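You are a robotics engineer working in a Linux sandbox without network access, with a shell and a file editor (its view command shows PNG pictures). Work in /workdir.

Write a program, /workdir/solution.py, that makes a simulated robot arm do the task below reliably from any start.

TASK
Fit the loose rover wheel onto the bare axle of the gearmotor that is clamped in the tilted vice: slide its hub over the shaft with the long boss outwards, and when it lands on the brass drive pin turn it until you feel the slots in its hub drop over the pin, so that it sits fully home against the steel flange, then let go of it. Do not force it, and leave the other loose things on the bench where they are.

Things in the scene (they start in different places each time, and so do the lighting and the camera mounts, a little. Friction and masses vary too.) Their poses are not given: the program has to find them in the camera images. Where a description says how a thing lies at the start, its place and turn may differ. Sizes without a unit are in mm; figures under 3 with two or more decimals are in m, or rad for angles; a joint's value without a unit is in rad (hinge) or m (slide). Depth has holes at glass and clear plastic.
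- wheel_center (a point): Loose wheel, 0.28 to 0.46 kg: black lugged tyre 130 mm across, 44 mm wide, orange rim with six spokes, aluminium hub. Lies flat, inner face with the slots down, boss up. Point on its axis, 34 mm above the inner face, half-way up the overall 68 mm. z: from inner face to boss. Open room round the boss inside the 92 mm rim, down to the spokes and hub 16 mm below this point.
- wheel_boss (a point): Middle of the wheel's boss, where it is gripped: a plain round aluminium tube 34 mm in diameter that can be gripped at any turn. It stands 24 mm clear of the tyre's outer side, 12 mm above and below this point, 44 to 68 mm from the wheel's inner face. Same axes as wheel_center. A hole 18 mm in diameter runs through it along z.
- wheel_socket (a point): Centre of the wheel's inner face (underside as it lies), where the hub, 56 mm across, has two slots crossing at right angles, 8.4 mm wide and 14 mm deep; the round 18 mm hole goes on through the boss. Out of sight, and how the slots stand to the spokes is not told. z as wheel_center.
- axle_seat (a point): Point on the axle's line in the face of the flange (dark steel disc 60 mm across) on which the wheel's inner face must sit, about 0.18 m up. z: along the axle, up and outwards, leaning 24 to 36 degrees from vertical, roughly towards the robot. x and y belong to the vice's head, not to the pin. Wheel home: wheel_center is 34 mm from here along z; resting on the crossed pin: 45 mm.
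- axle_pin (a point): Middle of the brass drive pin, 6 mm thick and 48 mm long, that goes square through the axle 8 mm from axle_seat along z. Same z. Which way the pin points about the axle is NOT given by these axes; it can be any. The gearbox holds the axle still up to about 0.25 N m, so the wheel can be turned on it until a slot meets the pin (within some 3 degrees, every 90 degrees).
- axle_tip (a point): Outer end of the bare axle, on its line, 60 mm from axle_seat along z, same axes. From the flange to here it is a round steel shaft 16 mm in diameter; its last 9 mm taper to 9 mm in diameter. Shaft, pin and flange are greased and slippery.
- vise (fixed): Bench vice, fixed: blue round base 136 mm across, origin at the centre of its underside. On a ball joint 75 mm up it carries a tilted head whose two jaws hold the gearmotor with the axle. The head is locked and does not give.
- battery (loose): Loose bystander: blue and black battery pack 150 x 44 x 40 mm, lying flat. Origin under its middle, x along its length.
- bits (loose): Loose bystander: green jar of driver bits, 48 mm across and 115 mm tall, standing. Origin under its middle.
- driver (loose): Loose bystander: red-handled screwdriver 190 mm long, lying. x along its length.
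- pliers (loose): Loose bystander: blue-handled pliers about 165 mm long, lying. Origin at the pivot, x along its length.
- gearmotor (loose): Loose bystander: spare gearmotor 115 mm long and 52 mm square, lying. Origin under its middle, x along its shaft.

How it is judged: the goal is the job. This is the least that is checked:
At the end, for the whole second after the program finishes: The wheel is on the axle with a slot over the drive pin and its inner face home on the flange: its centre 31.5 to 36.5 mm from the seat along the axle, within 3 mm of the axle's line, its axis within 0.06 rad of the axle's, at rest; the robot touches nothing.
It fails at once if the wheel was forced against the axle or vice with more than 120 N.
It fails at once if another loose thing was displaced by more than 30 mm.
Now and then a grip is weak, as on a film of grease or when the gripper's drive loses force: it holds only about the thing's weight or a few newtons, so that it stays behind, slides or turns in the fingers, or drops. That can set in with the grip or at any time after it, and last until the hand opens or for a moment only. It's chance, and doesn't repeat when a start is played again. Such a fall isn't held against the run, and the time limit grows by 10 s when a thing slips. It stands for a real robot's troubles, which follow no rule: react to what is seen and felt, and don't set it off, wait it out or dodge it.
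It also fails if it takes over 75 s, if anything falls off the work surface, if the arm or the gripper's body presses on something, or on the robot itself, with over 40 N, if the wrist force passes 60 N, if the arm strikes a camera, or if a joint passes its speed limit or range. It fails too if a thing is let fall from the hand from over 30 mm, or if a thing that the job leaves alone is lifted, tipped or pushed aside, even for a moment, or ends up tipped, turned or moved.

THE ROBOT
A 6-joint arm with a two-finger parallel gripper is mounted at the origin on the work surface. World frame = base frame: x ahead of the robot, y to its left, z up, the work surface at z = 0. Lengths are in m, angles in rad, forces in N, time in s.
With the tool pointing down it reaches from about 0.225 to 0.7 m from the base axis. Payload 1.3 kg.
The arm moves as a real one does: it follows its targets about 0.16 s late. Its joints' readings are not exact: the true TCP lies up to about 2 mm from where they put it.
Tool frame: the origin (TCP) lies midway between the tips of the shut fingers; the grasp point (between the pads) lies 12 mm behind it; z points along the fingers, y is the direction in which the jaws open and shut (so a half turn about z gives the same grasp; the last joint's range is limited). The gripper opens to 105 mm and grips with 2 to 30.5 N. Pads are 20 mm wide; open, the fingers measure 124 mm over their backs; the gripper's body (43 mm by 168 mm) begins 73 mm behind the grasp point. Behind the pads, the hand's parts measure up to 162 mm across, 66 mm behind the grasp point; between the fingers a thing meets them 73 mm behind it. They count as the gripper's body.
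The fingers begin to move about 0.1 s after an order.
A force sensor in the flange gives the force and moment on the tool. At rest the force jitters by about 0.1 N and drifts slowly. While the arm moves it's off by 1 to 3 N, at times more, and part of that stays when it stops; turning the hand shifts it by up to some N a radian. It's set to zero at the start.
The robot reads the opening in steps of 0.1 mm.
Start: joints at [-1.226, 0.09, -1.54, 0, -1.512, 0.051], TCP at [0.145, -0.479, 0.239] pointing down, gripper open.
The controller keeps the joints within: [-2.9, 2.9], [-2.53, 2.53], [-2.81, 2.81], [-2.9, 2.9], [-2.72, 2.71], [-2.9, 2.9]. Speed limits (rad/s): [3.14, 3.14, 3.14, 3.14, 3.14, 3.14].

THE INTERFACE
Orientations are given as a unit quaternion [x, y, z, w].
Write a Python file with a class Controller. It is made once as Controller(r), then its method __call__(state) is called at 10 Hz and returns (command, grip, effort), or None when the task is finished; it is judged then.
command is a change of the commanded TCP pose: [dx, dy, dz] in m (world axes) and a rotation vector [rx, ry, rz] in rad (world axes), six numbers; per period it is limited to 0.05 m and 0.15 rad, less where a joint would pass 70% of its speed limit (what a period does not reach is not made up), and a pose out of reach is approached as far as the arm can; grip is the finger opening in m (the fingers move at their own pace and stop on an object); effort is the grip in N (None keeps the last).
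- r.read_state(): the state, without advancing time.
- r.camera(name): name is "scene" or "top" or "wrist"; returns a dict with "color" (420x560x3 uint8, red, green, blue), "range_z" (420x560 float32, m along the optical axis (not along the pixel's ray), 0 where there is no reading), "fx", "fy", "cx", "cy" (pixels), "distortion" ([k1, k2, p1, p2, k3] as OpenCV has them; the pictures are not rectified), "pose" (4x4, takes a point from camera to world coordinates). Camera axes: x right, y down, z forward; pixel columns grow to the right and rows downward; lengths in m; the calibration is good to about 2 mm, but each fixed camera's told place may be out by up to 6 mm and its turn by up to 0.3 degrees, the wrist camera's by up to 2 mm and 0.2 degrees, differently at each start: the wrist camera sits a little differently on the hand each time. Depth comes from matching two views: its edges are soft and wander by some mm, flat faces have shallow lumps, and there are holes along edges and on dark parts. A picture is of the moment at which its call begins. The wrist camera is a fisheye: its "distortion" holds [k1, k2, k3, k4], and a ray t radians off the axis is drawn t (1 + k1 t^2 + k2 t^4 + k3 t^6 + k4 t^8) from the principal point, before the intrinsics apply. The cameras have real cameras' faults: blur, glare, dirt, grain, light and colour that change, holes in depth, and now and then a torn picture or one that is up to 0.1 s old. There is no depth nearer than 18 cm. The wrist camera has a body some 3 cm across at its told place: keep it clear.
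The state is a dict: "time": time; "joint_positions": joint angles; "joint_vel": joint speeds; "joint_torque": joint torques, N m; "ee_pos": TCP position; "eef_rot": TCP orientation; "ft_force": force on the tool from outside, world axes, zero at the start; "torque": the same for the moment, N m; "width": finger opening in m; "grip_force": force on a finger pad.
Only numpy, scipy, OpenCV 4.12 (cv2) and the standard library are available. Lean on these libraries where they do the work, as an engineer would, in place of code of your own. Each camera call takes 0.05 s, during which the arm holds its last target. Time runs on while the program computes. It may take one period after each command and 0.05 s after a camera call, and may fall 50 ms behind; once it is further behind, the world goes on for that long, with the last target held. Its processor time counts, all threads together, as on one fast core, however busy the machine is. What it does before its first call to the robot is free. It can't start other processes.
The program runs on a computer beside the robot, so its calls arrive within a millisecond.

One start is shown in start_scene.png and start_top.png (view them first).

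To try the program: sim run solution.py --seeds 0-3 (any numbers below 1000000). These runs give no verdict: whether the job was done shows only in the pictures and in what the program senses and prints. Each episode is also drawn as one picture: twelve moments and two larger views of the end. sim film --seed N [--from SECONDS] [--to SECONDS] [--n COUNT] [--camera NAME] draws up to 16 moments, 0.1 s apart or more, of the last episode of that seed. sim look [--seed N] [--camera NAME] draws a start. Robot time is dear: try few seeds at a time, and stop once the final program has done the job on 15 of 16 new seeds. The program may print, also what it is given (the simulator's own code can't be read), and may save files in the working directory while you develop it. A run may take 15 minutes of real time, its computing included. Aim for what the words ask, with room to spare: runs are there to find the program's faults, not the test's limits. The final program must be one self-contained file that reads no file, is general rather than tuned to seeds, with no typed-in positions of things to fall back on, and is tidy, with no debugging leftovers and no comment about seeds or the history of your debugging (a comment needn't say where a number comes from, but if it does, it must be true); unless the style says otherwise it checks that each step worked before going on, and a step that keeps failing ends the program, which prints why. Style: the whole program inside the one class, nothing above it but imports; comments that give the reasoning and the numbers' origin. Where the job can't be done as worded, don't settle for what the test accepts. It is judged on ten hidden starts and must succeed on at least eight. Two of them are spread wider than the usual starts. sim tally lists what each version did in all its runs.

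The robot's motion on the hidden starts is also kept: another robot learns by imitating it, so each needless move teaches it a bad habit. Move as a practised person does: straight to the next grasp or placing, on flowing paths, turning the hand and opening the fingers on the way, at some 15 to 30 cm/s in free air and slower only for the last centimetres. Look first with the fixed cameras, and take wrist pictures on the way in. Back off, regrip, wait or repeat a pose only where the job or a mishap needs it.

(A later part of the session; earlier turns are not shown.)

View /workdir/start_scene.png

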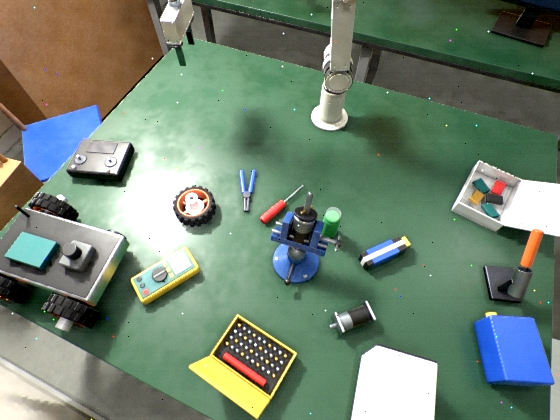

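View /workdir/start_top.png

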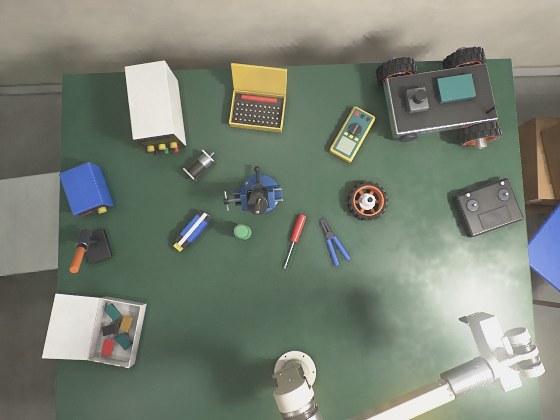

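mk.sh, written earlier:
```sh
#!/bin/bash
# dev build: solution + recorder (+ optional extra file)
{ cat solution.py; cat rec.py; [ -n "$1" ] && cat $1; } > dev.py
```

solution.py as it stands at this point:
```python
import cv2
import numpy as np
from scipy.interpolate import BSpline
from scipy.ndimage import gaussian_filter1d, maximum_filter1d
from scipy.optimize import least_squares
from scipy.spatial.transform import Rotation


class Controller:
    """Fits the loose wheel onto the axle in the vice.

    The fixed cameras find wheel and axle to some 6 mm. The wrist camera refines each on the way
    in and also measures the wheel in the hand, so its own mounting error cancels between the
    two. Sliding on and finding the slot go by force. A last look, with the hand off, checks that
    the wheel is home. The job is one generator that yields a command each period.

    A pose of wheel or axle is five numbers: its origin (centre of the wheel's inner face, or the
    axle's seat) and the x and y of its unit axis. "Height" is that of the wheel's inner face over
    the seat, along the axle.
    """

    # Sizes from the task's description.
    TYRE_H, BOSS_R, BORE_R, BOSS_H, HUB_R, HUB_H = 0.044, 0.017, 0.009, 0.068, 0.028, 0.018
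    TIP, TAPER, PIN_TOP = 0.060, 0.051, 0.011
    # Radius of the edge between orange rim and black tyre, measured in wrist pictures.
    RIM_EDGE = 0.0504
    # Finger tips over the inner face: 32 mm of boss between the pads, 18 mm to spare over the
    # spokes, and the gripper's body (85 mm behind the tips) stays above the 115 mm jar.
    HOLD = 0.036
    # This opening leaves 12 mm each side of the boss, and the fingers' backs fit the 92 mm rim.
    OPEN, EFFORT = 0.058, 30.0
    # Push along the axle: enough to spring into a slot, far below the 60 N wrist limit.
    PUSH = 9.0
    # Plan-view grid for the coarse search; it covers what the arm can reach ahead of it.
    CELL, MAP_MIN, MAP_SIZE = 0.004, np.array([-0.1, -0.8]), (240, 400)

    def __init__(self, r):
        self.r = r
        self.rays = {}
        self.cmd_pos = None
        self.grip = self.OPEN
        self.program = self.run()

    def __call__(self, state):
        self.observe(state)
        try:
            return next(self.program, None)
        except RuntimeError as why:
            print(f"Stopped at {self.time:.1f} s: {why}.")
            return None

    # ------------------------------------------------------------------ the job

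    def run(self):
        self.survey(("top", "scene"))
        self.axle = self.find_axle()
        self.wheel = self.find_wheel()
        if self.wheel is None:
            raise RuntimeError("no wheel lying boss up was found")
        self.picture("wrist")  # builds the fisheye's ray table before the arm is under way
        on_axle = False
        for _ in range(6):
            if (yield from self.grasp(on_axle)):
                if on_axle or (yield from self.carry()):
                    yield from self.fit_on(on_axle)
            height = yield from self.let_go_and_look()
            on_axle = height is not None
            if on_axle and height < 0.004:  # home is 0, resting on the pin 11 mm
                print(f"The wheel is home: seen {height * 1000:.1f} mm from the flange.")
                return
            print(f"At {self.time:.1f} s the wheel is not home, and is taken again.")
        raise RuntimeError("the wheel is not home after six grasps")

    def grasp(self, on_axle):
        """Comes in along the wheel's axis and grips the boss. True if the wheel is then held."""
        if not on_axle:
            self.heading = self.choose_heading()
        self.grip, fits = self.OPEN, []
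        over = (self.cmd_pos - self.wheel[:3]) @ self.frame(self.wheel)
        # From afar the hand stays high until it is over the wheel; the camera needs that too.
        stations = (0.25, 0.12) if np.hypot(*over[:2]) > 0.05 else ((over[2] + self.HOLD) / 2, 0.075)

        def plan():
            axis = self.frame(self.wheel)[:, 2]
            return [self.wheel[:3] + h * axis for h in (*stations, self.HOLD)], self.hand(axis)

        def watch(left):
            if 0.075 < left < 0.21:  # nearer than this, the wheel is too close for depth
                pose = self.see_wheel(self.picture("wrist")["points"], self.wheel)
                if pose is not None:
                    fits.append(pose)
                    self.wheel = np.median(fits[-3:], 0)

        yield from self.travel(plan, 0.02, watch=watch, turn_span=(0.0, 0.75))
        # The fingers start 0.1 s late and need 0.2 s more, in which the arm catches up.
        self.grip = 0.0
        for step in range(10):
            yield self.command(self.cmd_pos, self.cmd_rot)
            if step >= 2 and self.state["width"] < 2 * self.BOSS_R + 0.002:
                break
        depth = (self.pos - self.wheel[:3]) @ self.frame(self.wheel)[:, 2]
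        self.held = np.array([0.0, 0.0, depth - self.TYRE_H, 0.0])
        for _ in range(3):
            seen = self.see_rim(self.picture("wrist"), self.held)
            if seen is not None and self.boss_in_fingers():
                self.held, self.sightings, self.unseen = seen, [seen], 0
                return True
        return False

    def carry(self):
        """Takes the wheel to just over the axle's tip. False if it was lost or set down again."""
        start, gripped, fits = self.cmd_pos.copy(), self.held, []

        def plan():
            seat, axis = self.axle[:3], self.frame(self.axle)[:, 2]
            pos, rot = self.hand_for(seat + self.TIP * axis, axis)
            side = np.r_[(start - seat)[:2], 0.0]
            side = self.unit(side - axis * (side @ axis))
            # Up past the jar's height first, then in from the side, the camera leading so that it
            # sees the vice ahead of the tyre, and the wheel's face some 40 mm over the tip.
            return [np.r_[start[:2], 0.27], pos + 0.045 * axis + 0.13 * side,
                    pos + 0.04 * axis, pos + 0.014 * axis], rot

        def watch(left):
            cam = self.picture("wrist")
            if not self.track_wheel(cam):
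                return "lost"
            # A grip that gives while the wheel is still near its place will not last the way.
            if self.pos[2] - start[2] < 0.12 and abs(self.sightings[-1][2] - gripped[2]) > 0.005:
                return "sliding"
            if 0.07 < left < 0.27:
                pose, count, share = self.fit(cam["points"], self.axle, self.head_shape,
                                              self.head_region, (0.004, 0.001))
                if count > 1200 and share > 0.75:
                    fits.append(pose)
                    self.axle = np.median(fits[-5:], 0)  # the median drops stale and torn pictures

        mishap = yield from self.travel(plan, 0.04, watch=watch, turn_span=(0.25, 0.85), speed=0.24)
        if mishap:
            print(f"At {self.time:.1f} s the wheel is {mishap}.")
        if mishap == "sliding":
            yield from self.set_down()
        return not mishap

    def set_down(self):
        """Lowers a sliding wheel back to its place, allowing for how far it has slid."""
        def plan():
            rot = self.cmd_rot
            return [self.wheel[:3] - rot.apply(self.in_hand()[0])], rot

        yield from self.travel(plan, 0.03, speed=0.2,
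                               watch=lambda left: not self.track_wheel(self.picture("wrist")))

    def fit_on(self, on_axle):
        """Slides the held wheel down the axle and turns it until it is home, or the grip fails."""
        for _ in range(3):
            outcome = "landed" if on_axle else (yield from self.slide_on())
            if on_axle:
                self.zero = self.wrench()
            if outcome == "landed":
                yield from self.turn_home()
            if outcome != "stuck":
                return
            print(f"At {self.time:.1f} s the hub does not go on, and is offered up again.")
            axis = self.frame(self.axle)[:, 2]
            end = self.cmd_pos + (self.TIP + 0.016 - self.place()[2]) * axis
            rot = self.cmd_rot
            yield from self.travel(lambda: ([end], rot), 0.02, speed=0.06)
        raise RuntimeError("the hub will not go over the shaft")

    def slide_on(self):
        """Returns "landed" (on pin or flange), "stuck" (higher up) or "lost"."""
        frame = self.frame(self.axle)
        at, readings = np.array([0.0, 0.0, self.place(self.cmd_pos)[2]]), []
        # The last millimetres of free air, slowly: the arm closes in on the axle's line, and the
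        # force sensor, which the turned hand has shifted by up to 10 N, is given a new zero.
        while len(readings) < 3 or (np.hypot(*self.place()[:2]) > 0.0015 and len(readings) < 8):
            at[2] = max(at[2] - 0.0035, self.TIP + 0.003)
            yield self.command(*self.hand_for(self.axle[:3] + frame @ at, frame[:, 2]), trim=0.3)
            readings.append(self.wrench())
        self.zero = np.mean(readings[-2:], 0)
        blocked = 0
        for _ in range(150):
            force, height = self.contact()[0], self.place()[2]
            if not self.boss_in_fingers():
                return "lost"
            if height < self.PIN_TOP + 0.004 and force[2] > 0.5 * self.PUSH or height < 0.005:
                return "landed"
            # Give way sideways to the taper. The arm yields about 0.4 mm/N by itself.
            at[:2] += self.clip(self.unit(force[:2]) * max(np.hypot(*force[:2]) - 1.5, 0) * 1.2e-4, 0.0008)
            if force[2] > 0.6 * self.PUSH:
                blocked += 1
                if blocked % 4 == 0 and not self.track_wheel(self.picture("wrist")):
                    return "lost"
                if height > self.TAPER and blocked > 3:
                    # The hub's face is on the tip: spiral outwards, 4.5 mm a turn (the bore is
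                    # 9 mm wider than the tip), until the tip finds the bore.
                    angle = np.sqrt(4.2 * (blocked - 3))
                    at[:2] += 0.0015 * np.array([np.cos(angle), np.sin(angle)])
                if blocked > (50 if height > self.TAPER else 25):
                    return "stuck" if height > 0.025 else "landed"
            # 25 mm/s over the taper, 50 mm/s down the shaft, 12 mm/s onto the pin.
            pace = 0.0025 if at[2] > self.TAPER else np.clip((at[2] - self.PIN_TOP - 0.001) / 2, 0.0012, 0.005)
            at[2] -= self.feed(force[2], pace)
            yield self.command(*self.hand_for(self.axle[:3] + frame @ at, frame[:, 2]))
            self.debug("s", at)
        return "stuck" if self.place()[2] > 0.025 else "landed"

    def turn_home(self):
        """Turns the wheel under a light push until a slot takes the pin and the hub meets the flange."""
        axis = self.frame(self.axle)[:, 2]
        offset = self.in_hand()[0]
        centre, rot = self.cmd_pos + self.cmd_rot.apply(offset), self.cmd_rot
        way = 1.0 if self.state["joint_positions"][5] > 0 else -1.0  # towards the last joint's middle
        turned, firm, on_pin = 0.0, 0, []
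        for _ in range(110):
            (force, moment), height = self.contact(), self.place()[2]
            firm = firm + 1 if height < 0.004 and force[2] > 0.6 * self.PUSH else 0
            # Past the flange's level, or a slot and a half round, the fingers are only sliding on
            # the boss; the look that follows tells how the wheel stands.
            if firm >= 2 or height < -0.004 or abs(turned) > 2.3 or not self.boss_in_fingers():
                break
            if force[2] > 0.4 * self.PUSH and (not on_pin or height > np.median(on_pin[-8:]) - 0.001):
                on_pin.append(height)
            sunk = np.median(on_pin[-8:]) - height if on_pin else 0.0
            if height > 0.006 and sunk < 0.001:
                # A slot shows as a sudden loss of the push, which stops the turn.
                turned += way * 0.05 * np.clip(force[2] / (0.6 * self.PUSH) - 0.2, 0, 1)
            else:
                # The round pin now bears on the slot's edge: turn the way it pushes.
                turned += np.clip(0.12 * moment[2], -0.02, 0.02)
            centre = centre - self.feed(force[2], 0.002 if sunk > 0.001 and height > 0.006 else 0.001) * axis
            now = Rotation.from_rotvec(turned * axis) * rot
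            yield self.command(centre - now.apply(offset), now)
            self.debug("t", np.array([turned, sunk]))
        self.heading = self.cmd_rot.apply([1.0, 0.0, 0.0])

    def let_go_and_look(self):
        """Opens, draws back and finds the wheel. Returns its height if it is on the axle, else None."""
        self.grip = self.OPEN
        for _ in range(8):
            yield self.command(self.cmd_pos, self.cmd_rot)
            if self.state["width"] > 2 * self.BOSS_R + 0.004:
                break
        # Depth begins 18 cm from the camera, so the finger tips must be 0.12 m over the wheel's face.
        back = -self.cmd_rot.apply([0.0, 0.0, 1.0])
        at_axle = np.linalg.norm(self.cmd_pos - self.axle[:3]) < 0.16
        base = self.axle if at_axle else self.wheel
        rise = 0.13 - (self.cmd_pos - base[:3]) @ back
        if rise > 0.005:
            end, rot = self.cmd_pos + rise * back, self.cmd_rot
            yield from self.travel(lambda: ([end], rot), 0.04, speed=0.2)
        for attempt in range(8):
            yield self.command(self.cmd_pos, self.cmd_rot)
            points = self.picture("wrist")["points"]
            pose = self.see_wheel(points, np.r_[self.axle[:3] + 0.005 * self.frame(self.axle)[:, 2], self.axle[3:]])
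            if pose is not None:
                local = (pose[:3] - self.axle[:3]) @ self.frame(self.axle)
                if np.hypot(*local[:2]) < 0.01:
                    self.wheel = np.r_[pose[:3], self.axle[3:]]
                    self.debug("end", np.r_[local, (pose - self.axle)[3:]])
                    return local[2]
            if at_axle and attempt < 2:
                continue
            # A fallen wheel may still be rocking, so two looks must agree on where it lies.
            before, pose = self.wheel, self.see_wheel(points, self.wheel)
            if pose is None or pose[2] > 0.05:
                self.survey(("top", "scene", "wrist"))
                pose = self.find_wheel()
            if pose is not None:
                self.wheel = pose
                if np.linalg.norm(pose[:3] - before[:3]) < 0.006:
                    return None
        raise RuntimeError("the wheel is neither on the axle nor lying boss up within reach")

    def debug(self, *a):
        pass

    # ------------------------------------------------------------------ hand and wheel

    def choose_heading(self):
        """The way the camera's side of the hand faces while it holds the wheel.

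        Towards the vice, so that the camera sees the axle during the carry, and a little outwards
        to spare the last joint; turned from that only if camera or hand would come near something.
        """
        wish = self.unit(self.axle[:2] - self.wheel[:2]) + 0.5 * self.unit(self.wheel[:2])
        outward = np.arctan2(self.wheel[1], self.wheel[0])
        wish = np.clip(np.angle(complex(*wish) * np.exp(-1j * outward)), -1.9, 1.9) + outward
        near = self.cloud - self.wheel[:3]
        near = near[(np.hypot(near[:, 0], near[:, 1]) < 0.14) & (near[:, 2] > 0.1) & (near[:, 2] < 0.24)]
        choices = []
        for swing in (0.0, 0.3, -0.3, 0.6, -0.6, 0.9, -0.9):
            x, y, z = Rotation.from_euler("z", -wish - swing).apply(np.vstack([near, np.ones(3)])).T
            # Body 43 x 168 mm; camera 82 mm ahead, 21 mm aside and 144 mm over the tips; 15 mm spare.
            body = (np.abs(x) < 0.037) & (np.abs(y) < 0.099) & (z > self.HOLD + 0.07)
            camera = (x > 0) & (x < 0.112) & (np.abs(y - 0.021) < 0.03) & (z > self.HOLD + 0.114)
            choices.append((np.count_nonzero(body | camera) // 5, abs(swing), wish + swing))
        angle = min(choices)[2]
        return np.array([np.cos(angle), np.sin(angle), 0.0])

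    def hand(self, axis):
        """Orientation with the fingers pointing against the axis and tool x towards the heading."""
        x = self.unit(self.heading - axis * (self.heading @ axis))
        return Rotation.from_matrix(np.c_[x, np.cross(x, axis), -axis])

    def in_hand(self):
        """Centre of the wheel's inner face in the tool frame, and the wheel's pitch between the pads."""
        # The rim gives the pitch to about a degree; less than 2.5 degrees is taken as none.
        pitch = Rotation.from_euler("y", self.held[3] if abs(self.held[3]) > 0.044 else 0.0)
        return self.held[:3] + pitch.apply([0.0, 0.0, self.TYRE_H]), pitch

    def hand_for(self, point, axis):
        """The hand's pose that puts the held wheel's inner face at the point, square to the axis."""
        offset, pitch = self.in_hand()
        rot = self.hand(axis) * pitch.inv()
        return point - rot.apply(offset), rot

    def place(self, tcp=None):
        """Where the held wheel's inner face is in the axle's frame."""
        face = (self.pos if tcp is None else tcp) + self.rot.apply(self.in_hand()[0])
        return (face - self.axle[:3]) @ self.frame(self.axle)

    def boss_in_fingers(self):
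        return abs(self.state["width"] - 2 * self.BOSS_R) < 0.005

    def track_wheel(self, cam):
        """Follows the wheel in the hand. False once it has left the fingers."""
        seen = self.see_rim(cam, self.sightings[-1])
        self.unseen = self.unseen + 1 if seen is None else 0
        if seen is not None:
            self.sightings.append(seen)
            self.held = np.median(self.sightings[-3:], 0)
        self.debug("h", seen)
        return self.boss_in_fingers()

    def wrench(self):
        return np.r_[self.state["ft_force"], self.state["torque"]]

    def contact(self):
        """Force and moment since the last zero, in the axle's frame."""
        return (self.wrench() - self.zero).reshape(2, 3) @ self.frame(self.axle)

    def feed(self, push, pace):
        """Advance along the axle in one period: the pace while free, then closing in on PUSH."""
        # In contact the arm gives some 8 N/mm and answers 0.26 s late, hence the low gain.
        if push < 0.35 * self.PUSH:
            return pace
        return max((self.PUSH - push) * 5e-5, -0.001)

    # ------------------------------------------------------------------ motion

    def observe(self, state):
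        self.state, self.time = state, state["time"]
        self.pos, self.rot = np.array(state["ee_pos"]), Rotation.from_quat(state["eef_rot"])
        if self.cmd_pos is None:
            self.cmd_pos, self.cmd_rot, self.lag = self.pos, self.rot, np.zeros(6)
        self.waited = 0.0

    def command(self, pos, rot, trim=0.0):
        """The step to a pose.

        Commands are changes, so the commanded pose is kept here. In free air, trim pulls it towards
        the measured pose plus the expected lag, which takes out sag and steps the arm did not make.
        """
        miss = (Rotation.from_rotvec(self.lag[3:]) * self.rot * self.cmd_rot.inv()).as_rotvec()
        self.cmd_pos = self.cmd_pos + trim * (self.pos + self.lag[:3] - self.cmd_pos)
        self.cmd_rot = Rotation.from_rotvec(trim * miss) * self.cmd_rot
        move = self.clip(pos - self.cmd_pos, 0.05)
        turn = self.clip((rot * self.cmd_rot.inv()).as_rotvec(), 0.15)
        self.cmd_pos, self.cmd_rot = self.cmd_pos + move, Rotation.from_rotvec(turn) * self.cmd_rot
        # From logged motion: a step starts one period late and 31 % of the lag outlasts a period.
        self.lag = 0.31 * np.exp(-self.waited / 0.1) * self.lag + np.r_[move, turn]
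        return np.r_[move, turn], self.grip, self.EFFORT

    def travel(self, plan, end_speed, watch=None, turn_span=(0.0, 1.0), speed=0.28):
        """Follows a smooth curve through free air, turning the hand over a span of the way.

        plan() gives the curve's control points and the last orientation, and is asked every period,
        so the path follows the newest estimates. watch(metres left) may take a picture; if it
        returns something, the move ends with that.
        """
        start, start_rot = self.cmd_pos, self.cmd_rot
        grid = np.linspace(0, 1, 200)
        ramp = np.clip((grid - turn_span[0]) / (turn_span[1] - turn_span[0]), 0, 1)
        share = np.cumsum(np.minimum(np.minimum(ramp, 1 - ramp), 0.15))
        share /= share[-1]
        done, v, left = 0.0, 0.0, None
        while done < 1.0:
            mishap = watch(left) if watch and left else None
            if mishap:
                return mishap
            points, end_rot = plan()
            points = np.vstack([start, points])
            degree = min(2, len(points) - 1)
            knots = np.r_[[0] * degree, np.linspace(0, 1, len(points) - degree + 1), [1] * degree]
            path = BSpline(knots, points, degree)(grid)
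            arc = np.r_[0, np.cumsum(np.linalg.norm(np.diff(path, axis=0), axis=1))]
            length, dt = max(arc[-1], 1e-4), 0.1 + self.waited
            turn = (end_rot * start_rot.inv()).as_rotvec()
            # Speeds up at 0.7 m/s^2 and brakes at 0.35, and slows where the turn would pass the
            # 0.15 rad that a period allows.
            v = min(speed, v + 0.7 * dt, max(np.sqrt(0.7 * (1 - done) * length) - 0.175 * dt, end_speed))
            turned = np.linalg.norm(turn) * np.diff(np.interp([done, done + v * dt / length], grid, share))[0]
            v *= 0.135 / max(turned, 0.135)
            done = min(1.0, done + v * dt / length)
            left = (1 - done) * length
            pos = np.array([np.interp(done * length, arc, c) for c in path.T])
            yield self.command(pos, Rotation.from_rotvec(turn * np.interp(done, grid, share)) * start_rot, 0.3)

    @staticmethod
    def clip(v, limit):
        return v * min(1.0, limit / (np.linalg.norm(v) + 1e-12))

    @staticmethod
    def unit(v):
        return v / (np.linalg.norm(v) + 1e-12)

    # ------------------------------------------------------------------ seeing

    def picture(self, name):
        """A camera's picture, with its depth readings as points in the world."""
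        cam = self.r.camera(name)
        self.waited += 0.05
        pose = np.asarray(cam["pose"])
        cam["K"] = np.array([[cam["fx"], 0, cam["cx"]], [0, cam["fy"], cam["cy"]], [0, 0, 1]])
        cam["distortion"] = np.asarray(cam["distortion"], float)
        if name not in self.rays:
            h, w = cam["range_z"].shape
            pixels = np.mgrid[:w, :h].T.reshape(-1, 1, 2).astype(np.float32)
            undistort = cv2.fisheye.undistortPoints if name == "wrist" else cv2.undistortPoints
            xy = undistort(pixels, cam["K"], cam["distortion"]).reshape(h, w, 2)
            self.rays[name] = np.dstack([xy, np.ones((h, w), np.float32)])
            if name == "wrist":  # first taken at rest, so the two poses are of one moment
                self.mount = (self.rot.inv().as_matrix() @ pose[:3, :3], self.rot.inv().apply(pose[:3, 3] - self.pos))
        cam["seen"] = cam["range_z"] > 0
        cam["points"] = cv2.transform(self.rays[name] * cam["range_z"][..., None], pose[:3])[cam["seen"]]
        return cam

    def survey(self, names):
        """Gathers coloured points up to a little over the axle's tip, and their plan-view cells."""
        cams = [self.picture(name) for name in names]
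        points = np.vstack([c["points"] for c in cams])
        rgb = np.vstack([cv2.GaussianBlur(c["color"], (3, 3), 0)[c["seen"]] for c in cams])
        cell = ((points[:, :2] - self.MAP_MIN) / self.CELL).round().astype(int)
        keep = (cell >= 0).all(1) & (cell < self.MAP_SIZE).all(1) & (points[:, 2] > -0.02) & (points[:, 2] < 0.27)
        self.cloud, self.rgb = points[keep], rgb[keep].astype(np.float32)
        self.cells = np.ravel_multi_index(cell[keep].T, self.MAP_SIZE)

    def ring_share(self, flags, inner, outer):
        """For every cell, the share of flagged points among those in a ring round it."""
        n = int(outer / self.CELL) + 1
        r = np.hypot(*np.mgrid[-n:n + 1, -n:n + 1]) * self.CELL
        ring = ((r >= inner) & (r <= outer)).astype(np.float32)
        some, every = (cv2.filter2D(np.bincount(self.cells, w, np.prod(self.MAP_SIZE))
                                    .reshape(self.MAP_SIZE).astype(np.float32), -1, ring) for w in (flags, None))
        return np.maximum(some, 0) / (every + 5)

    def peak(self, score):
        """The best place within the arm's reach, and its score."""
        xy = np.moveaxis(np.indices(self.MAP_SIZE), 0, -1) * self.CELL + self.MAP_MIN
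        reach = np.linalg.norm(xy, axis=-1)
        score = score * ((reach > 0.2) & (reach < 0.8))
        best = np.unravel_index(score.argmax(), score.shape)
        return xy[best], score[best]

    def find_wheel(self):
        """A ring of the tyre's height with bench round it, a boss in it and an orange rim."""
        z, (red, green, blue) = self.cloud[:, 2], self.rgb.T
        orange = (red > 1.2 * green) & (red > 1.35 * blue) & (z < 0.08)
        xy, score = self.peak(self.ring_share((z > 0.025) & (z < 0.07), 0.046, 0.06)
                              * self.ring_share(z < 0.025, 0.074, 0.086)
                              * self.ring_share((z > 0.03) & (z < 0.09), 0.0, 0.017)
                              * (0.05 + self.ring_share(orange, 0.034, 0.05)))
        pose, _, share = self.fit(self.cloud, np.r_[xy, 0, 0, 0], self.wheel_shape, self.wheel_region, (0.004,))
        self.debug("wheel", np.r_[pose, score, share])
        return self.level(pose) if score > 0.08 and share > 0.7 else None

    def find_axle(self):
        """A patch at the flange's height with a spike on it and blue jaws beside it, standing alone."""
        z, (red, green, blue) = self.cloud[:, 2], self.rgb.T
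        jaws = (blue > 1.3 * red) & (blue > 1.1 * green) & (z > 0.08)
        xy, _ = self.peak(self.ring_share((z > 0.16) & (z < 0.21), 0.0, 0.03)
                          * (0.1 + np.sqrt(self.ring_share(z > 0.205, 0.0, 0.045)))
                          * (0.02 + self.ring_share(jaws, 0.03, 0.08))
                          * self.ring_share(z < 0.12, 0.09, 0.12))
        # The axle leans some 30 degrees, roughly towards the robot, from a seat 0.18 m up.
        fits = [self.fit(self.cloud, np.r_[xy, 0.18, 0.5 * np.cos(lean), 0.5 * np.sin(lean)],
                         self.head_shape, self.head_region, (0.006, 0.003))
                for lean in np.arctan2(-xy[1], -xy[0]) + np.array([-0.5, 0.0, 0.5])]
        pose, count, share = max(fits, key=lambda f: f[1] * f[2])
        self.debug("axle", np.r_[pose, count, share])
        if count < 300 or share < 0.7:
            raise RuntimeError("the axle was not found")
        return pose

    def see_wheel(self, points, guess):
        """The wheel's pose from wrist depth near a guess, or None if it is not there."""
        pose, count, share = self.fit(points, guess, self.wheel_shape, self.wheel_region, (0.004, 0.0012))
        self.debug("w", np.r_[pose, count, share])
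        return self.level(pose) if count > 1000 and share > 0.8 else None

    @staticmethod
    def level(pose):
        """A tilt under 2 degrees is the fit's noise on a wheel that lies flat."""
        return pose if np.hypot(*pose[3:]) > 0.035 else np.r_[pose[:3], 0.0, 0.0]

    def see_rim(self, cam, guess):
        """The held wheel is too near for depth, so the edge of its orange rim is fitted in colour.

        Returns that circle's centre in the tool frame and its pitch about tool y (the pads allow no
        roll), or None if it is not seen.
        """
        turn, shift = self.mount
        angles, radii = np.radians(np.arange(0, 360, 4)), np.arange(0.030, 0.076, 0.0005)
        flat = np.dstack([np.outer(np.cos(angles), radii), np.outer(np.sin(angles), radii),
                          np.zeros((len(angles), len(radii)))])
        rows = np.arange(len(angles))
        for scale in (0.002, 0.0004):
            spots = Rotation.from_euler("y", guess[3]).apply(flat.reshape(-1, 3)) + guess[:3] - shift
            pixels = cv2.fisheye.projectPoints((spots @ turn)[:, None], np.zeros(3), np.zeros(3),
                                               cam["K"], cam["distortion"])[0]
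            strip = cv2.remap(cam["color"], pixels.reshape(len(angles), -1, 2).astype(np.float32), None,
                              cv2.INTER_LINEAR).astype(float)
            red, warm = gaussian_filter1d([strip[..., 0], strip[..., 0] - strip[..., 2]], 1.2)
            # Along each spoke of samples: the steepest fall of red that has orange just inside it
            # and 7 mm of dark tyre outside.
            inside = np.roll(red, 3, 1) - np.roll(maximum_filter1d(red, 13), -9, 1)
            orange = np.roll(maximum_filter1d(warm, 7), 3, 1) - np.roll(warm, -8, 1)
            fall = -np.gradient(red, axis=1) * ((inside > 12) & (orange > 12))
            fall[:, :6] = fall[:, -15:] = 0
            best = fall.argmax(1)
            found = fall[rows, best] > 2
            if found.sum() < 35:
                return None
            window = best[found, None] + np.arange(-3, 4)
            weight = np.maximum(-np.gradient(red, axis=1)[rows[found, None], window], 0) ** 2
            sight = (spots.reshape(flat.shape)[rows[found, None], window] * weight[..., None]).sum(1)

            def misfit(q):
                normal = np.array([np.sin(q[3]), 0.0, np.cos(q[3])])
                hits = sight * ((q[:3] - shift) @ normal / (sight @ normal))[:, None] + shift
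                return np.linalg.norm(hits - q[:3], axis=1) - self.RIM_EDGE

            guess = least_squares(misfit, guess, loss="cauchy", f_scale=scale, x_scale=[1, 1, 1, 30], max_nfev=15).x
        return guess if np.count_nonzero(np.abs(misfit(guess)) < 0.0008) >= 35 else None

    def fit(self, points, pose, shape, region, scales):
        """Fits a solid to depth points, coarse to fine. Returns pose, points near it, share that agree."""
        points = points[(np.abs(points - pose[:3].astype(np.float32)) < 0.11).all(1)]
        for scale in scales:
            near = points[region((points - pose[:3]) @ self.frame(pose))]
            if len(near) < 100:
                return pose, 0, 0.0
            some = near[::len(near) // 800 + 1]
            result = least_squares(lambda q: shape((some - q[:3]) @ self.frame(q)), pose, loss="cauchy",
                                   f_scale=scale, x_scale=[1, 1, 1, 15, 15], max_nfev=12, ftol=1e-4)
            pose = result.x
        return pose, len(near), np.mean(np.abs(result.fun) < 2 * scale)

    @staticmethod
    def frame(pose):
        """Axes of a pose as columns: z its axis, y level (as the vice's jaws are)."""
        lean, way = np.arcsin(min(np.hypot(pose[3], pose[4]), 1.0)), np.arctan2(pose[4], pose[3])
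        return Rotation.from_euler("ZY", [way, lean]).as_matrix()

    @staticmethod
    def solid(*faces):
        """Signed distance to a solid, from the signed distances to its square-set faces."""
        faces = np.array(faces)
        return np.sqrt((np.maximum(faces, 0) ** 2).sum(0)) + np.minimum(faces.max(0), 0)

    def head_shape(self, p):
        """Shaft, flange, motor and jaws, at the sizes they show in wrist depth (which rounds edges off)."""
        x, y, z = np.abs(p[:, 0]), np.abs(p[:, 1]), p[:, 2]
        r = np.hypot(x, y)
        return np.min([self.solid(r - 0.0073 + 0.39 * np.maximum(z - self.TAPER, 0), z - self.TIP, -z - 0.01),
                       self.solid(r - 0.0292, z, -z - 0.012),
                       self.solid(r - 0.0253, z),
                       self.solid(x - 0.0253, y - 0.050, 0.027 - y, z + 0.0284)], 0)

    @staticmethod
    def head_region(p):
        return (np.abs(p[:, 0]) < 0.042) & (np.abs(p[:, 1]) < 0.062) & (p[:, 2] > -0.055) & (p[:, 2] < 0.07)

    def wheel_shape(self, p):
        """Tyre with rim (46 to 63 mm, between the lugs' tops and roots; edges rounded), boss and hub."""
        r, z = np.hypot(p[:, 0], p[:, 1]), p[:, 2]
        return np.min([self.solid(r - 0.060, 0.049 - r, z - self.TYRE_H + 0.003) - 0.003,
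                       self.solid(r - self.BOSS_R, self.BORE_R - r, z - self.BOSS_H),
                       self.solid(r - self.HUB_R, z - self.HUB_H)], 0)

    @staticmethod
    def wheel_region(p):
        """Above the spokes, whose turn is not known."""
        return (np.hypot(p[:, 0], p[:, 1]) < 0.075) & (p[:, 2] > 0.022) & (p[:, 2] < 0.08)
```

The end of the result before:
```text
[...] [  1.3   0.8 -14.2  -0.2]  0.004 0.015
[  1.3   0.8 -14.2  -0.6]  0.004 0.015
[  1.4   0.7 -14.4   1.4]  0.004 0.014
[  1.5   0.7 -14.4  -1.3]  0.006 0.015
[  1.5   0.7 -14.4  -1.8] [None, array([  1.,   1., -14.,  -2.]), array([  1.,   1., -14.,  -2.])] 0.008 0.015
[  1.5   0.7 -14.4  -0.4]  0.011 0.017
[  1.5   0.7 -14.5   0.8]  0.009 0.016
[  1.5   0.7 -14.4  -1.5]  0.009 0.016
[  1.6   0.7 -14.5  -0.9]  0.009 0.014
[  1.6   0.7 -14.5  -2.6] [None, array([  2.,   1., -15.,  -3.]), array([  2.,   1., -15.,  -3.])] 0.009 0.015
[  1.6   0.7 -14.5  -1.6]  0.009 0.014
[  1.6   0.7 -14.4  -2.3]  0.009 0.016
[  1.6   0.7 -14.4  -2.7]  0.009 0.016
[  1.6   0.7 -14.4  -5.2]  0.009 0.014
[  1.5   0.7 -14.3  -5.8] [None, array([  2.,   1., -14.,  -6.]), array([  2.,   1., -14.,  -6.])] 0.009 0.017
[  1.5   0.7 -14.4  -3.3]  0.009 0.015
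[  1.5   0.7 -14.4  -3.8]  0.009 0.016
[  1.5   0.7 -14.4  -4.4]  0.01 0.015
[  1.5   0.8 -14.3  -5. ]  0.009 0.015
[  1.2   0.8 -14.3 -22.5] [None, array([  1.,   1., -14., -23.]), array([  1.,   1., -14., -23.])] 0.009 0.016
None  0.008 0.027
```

```bash
cd /workdir; sed -i 's/# The rim gives the pitch to about a degree; less than 2.5 degrees is taken as none./# The rim gives the pitch to some 0.3 degrees; less than one degree is taken as none./; s/abs(self.held\[3\]) > 0.044/abs(self.held[3]) > 0.017/' solution.py; rm d/r*; ./mk.sh; sim run dev.py --seeds 2-3 | grep -v '^    h '
```

```text
seed 2: ran (13.89 s, 0.09 s of it while the program computed)
  peaks (forces smoothed over 0.04 s; joint_speed as a share of its limit): {'wrist_N': 12.73, 'joint_speed': 0.31}
  printed:
    axle 0.0 [   0.6279   -0.0319    0.1856   -0.4945    0.1565 1411.        0.8768]
    wheel 0.0 [ 0.4877 -0.3139 -0.0037 -0.0097  0.034   0.72    0.9373]
    w 1.5 [   0.4782   -0.3182   -0.0034    0.0008   -0.0001 3258.        0.9724]
    w 1.7 [   0.4787   -0.3186   -0.0031    0.0001   -0.0009 3282.        0.9559]
    w 1.8 [   0.4794   -0.3194   -0.0031   -0.0019   -0.0003 3506.        0.963 ]
    w 2.0 [   0.4796   -0.3194   -0.0029    0.0016    0.0023 4198.        0.9614]
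    s 6.6 [ 0.   0.  60.5] [-0.3  0.6 62.6] [ 1.  -0.2  0.4] [ 0.02 -0.01  0.01]
    s 6.7 [ 0.  0. 58.] [ 0.2  0.7 60.8] [-0.3 -0.7 -0.7] [ 0.02 -0.02  0.01]
    s 6.8 [ 0.   0.  55.5] [ 0.6  0.8 58.3] [-0.3 -0.4  0.1] [ 0.   -0.01  0.  ]
    s 6.9 [ 0.  0. 53.] [ 0.8  0.8 55.7] [ 0.4 -0.7  0.3] [ 0.02  0.   -0.01]
    s 7.0 [ 0.   0.  50.5] [ 0.9  0.8 53.2] [ 0.6 -0.2  0.2] [ 0.01 -0.   -0.01]
    s 7.1 [ 0.   0.  45.5] [ 0.8  0.7 50.5] [-0.7 -1.1  0.2] [ 0.01 -0.01  0.01]
    s 7.2 [ 0.   0.  40.5] [ 0.7  0.7 46.6] [0.4 0.4 0.5] [ 0.03 -0.    0.01]
    s 7.3 [ 0.   0.  35.5] [ 0.9  0.8 41.8] [ 2.1 -0.4  0.3] [ 0.02 -0.    0.  ]
    s 7.4 [ 0.1 -0.  30.5] [ 1.   0.8 36.8] [0.3 0.5 0.1] [-0.   -0.01 -0.01]
    s 7.5 [ 0.1 -0.  25.5] [ 1.   0.8 31.8] [ 0.8  0.3 -0.1] [-0.01 -0.02 -0.  ]
    s 7.6 [ 0.1 -0.  20.5] [ 1.   0.8 26.8] [ 0.3  0.1 -0. ] [-0.02 -0.02 -0.01]
    s 7.7 [ 0.1 -0.  16.2] [ 1.1  0.8 21.9] [ 0.2 -0.1 -0.2] [ 0.    0.04 -0.  ]
    s 7.8 [ 0.1 -0.  14.1] [ 1.1  0.9 17.5] [ 0.4  1.1 -0.2] [-0.04  0.13 -0.01]
    s 7.9 [ 0.1 -0.  12.9] [ 1.1  0.9 14.5] [-0.9  0.3  0.5] [-0.06  0.23 -0.  ]
    s 8.0 [ 0.1 -0.  11.7] [ 1.1  0.9 12.7] [-1.3 -1.   0.6] [-0.04  0.27  0.01]
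    s 8.1 [ 0.1 -0.  10.5] [ 1.1  0.9 11.4] [-1.3 -0.5  1.3] [-0.05  0.33 -0.02]
    s 8.2 [ 0.1 -0.   9.3] [ 1.   0.8 11.1] [1.9 0.4 9.8] [ 0.07 -0.17 -0.  ]
    t 8.3 [-50.   0.] [ 0.8  0.7 11. ] [ 4.2  0.7 14.4] [ 0.08 -0.66  0.06]
    t 8.4 [-100.     0.1] [ 0.4  0.5 11. ] [ 2.4  0.4 12.6] [-0.   -0.63  0.09]
    t 8.5 [-150.    0.] [ 0.1  0.4 11. ] [ 2.6 -0.1 11.7] [-0.04 -0.43  0.06]
    t 8.6 [-200.   -0.] [-0.1  0.4 11. ] [ 0.7  0.8 10.5] [-0.03 -0.31  0.07]
    t 8.7 [-250.   -0.] [-0.2  0.4 11. ] [ 0.9 -0.3  9.2] [-0.04 -0.22  0.04]
    t 8.8 [-300.   -0.] [-0.1  0.5 11. ] [ 2.   0.7 12.6] [ 0.08 -0.4   0.08]
    t 8.9 [-350.    0.] [ 0.1  0.6 11. ] [ 4.1  0.3 12.2] [ 0.06 -0.6   0.09]
    t 9.0 [-400.    0.] [ 0.3  0.7 11. ] [ 4.5  0.4 13.5] [-0.04 -0.76  0.1 ]
    t 9.1 [-450.    0.] [ 0.5  0.8 11. ] [ 4.3  0.9 12.8] [-0.18 -0.85  0.08]
    t 9.2 [-500.    0.] [ 0.7  0.8 11. ] [ 4.9 -1.5 12.1] [-0.25 -0.88  0.09]
    t 9.3 [-550.    0.] [ 1.   0.8 11. ] [ 4.  -2.2 13. ] [-0.3  -0.88  0.08]
    t 9.4 [-600.   -0.] [ 1.2  0.8 11. ] [ 3.8 -1.7 11.9] [-0.43 -0.88  0.08]
    t 9.5 [-650.   -0.] [ 1.4  0.7 11. ] [ 5.  -1.7 10.9] [-0.53 -0.89  0.08]
    t 9.6 [-700.   -0.] [ 1.6  0.6 11. ] [ 3.4 -2.4 11. ] [-0.63 -0.92  0.1 ]
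    t 9.7 [-750.   -0.] [ 1.9  0.6 11. ] [ 5.  -3.4 10.9] [-0.74 -1.03  0.08]
    t 9.8 [-800.   -0.] [ 2.1  0.4 11. ] [ 5.4 -3.2 11.7] [-0.75 -1.05  0.09]
    t 9.9 [-850.    0.] [ 2.2  0.3 11. ] [ 5.7 -2.9 11.2] [-0.77 -1.05  0.09]
    t 10.0 [-900.    0.] [ 2.4  0.2 11. ] [ 5.3 -4.5 12. ] [-0.8  -1.04  0.07]
    t 10.1 [-950.    0.] [ 2.6  0.2 10.9] [ 5.3 -4.1  9.8] [-0.8  -1.02  0.04]
    t 10.2 [-1000.      0.1] [ 2.8  0.1 10.7] [ 4.3 -3.1  8.9] [-0.85 -0.94  0.03]
    t 10.3 [-1050.      0.3] [ 3.1  0.  10.5] [ 3.3 -5.3  7.4] [-0.96 -0.8   0.01]
    t 10.4 [-1100.      0.5] [ 3.5 -0.1 10. ] [ 1.3 -5.8  4. ] [-1.17 -0.56  0.  ]
    t 10.5 [-1126.8     0.9] [ 3.8 -0.2  9.6] [ 1.  -6.3  2.3] [-1.27 -0.38  0.  ]
    t 10.6 [-1126.7     1.3] [ 3.9 -0.4  9. ] [ 0.2 -6.1  1.2] [-1.15 -0.29 -0.  ]
    t 10.7 [-1126.8     1.9] [ 4.1 -0.6  7.8] [-0.9 -2.8  0.4] [-0.58 -0.05 -0.  ]
    t 10.8 [-1127.      3.1] [ 3.9 -0.6  6.2] [ 0.3 -2.4  1.2] [-0.76 -0.23  0.02]
    t 10.9 [-1124.2     4.7] [ 3.7 -0.6  4.4] [ 1.4 -3.8  1.3] [-0.9  -0.48  0.  ]
    t 11.0 [-1124.1     6.5] [ 3.8 -0.6  2.6] [ 1.3 -4.3  1.6] [-0.89 -0.45 -0.01]
    t 11.1 [-1125.4     8.4] [ 3.8 -0.6  1.1] [ 1.6 -4.7  1.6] [-0.87 -0.44 -0.01]
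    t 11.2 [-1127.      9.8] [ 3.7 -0.6  0.4] [ 3.9 -3.6  7.4] [-0.78 -0.87  0.02]
    t 11.3 [-1124.7    10.5] [ 3.6 -0.7  0.3] [ 6.  -2.9 10.6] [-0.68 -1.17  0.01]
    w 12.5 [   0.6242   -0.0367    0.1809   -0.4888    0.1683 5505.        0.9555]
    end 12.5 [ 0.0053 -0.0012 -0.      0.0005  0.0026]
    The wheel is home: seen -0.0 mm from the flange.
    /workdir/d/r62_46_17380.pkl
seed 3: ran (14.39 s, 0.09 s of it while the program computed)
  peaks (forces smoothed over 0.04 s; joint_speed as a share of its limit): {'wrist_N': 12.43, 'joint_speed': 0.28}
  printed:
    axle 0.0 [   0.5535    0.0299    0.1888   -0.4264   -0.0273 1278.        0.9531]
    wheel 0.0 [ 0.5174  0.3843 -0.0075 -0.0156 -0.01    0.6745  0.9243]
    w 3.4 [  0.5222   0.3892   0.0098  -0.1607  -0.0635 912.       0.7982]
    w 3.6 [   0.5157    0.3846    0.0006    0.001    -0.0043 3404.        0.9706]
    w 3.7 [   0.516     0.3848    0.0006    0.0009   -0.0023 3995.        0.9637]
    s 8.1 [ 0.  0. 61.] [-0.7  0.4 65.5] [ 0.6  0.2 -0.8] [-0.02 -0.03 -0.01]
    s 8.2 [ 0.   0.  58.5] [-0.5  0.5 62.4] [ 0.4  0.1 -0.9] [-0.   -0.02 -0.03]
    s 8.3 [ 0.  0. 56.] [-0.6  0.6 59.8] [ 0.2  0.8 -0.2] [ 0.   -0.03 -0.03]
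    s 8.4 [ 0.   0.  53.5] [-0.7  0.6 57.3] [ 0.1 -0.1 -0.5] [ 0.   -0.02 -0.02]
    s 8.5 [ 0.  0. 51.] [-0.7  0.6 54.8] [ 0.2  0.3 -0.9] [-0.    0.   -0.01]
    s 8.6 [ 0.  0. 46.] [-0.8  0.6 52.1] [ 0.4 -0.4 -0.5] [-0.01 -0.   -0.  ]
    s 8.7 [ 0.  0. 41.] [-0.9  0.6 48.2] [ 0.6 -1.  -0.4] [-0.   -0.01 -0.03]
    s 8.8 [ 0.  0. 36.] [-0.7  0.6 43.3] [ 0.8 -0.3 -0.5] [-0.01 -0.   -0.02]
    s 8.9 [ 0.  0. 31.] [-0.6  0.6 38.3] [-0.6  0.1 -1.1] [ 0.01 -0.01  0.  ]
    s 9.0 [ 0.  0. 26.] [-0.5  0.6 33.3] [ 0.7 -1.1 -0.8] [-0.07 -0.09 -0.02]
    s 9.1 [ 0.  0. 21.] [-0.4  0.5 28.2] [ 0.4  0.4 -0.5] [-0.06 -0.11 -0.02]
    s 9.2 [ 0.   0.  16.5] [-0.4  0.5 23.3] [ 0.9 -0.2  0.1] [-0.06 -0.13 -0.02]
    s 9.3 [ 0.   0.  14.2] [-0.3  0.5 18.7] [ 1.7 -0.  -0.4] [-0.05 -0.12 -0.04]
    s 9.4 [ 0. -0. 13.] [-0.3  0.6 15.6] [ 1.1 -0.4 -0.3] [-0.07 -0.13 -0.03]
    s 9.5 [ 0.  -0.  11.8] [-0.3  0.5 13.8] [ 0.5 -0.3  0.1] [-0.09 -0.16 -0.01]
    s 9.6 [ 0.  -0.  10.6] [-0.4  0.5 12.5] [ 1.5 -1.2 -0.3] [-0.11 -0.23 -0.03]
    s 9.7 [ 0.1 -0.   9.4] [-0.4  0.5 11.2] [ 1.1 -0.1  0.1] [-0.12 -0.25 -0.02]
    s 9.8 [ 0.1 -0.   8.2] [-0.4  0.5 10. ] [ 1.5 -0.6 -0.2] [-0.15 -0.25 -0.01]
    s 9.9 [ 0.1 -0.   7. ] [-0.4  0.5  8.8] [ 1.1 -0.5  0.8] [-0.14 -0.28 -0.02]
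    s 10.0 [ 0.1 -0.   5.8] [-0.5  0.5  8.3] [ 3.9 -1.3  6.8] [-0.14 -0.75 -0.02]
    t 10.1 [50.  0.] [-0.6  0.5  8.2] [ 6.6 -1.4 11.1] [-0.18 -1.16 -0.06]
    t 10.2 [100.   0.] [-0.8  0.5  8.2] [ 6.7 -1.8 10.7] [-0.56 -1.3  -0.09]
    t 10.3 [150.   0.] [-0.8  0.5  8.1] [ 8.4 -2.9 10.9] [-0.6  -1.34 -0.11]
    t 10.4 [200.    0.1] [-0.8  0.6  8.1] [ 9.1 -3.4  9.9] [-0.66 -1.32 -0.09]
    t 10.5 [250.    0.1] [-0.8  0.7  7.9] [ 5.5 -3.5  8. ] [-0.6  -1.14 -0.03]
    t 10.6 [300.    0.3] [-0.7  0.8  7.4] [ 5.7 -1.5  4.4] [-0.32 -0.84 -0.01]
    t 10.7 [330.5   0.7] [-0.6  0.9  6.8] [ 3.2 -0.6  1.4] [-0.06 -0.59  0.  ]
    t 10.8 [331.    1.4] [-0.5  1.   5.9] [ 2.6 -0.6  0.4] [ 0.03 -0.37  0.01]
    t 10.9 [332.2   2.2] [-0.5  0.9  4.5] [ 1.8 -0.2 -0.1] [-0.01 -0.27 -0.01]
    t 11.0 [331.3   3.6] [-0.5  0.9  3.2] [ 1.9  0.2 -0.1] [-0.04 -0.27 -0.02]
    t 11.1 [328.5   4.9] [-0.5  0.9  2.2] [ 1.7  0.2 -0.9] [-0.03 -0.27 -0.  ]
    t 11.2 [328.1   5.9] [-0.5  0.9  1.2] [ 2.3 -0.1 -0. ] [-0.   -0.28 -0.03]
    t 11.3 [324.    6.9] [-0.5  0.8  0.3] [ 2.1 -0.1 -0.5] [-0.01 -0.28 -0.02]
    t 11.4 [321.4   7.9] [-0.5  0.8 -0.7] [ 2.9 -0.3 -0.5] [-0.   -0.32 -0.02]
    t 11.5 [319.4   8.9] [-0.5  0.8 -1.7] [2.6 0.3 0.1] [ 0.06 -0.33 -0.02]
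    t 11.6 [316.7   9.8] [-0.5  0.8 -2.5] [ 3.7 -0.4  3.8] [ 0.01 -0.57 -0.01]
    t 11.7 [316.1  10.6] [-0.6  0.8 -2.6] [ 6.  -0.7  7.7] [ 0.04 -0.97  0.  ]
    t 11.8 [316.5  10.7] [-0.6  0.8 -2.6] [ 7.4 -0.7  9.2] [ 0.05 -1.18  0.01]
    w 13.0 [   0.5513    0.0308    0.1906   -0.4295   -0.0294 5296.        0.9709]
    end 13.0 [ 0.0011  0.0011 -0.0007  0.0032 -0.0007]
    The wheel is home: seen -0.7 mm from the flange.
    /workdir/d/r55_53_17378.pkl
seed 2 drawn, picture: /workdir/pics/film_15_2.png
seed 3 drawn, picture: /workdir/pics/film_15_3.png
2 run
```

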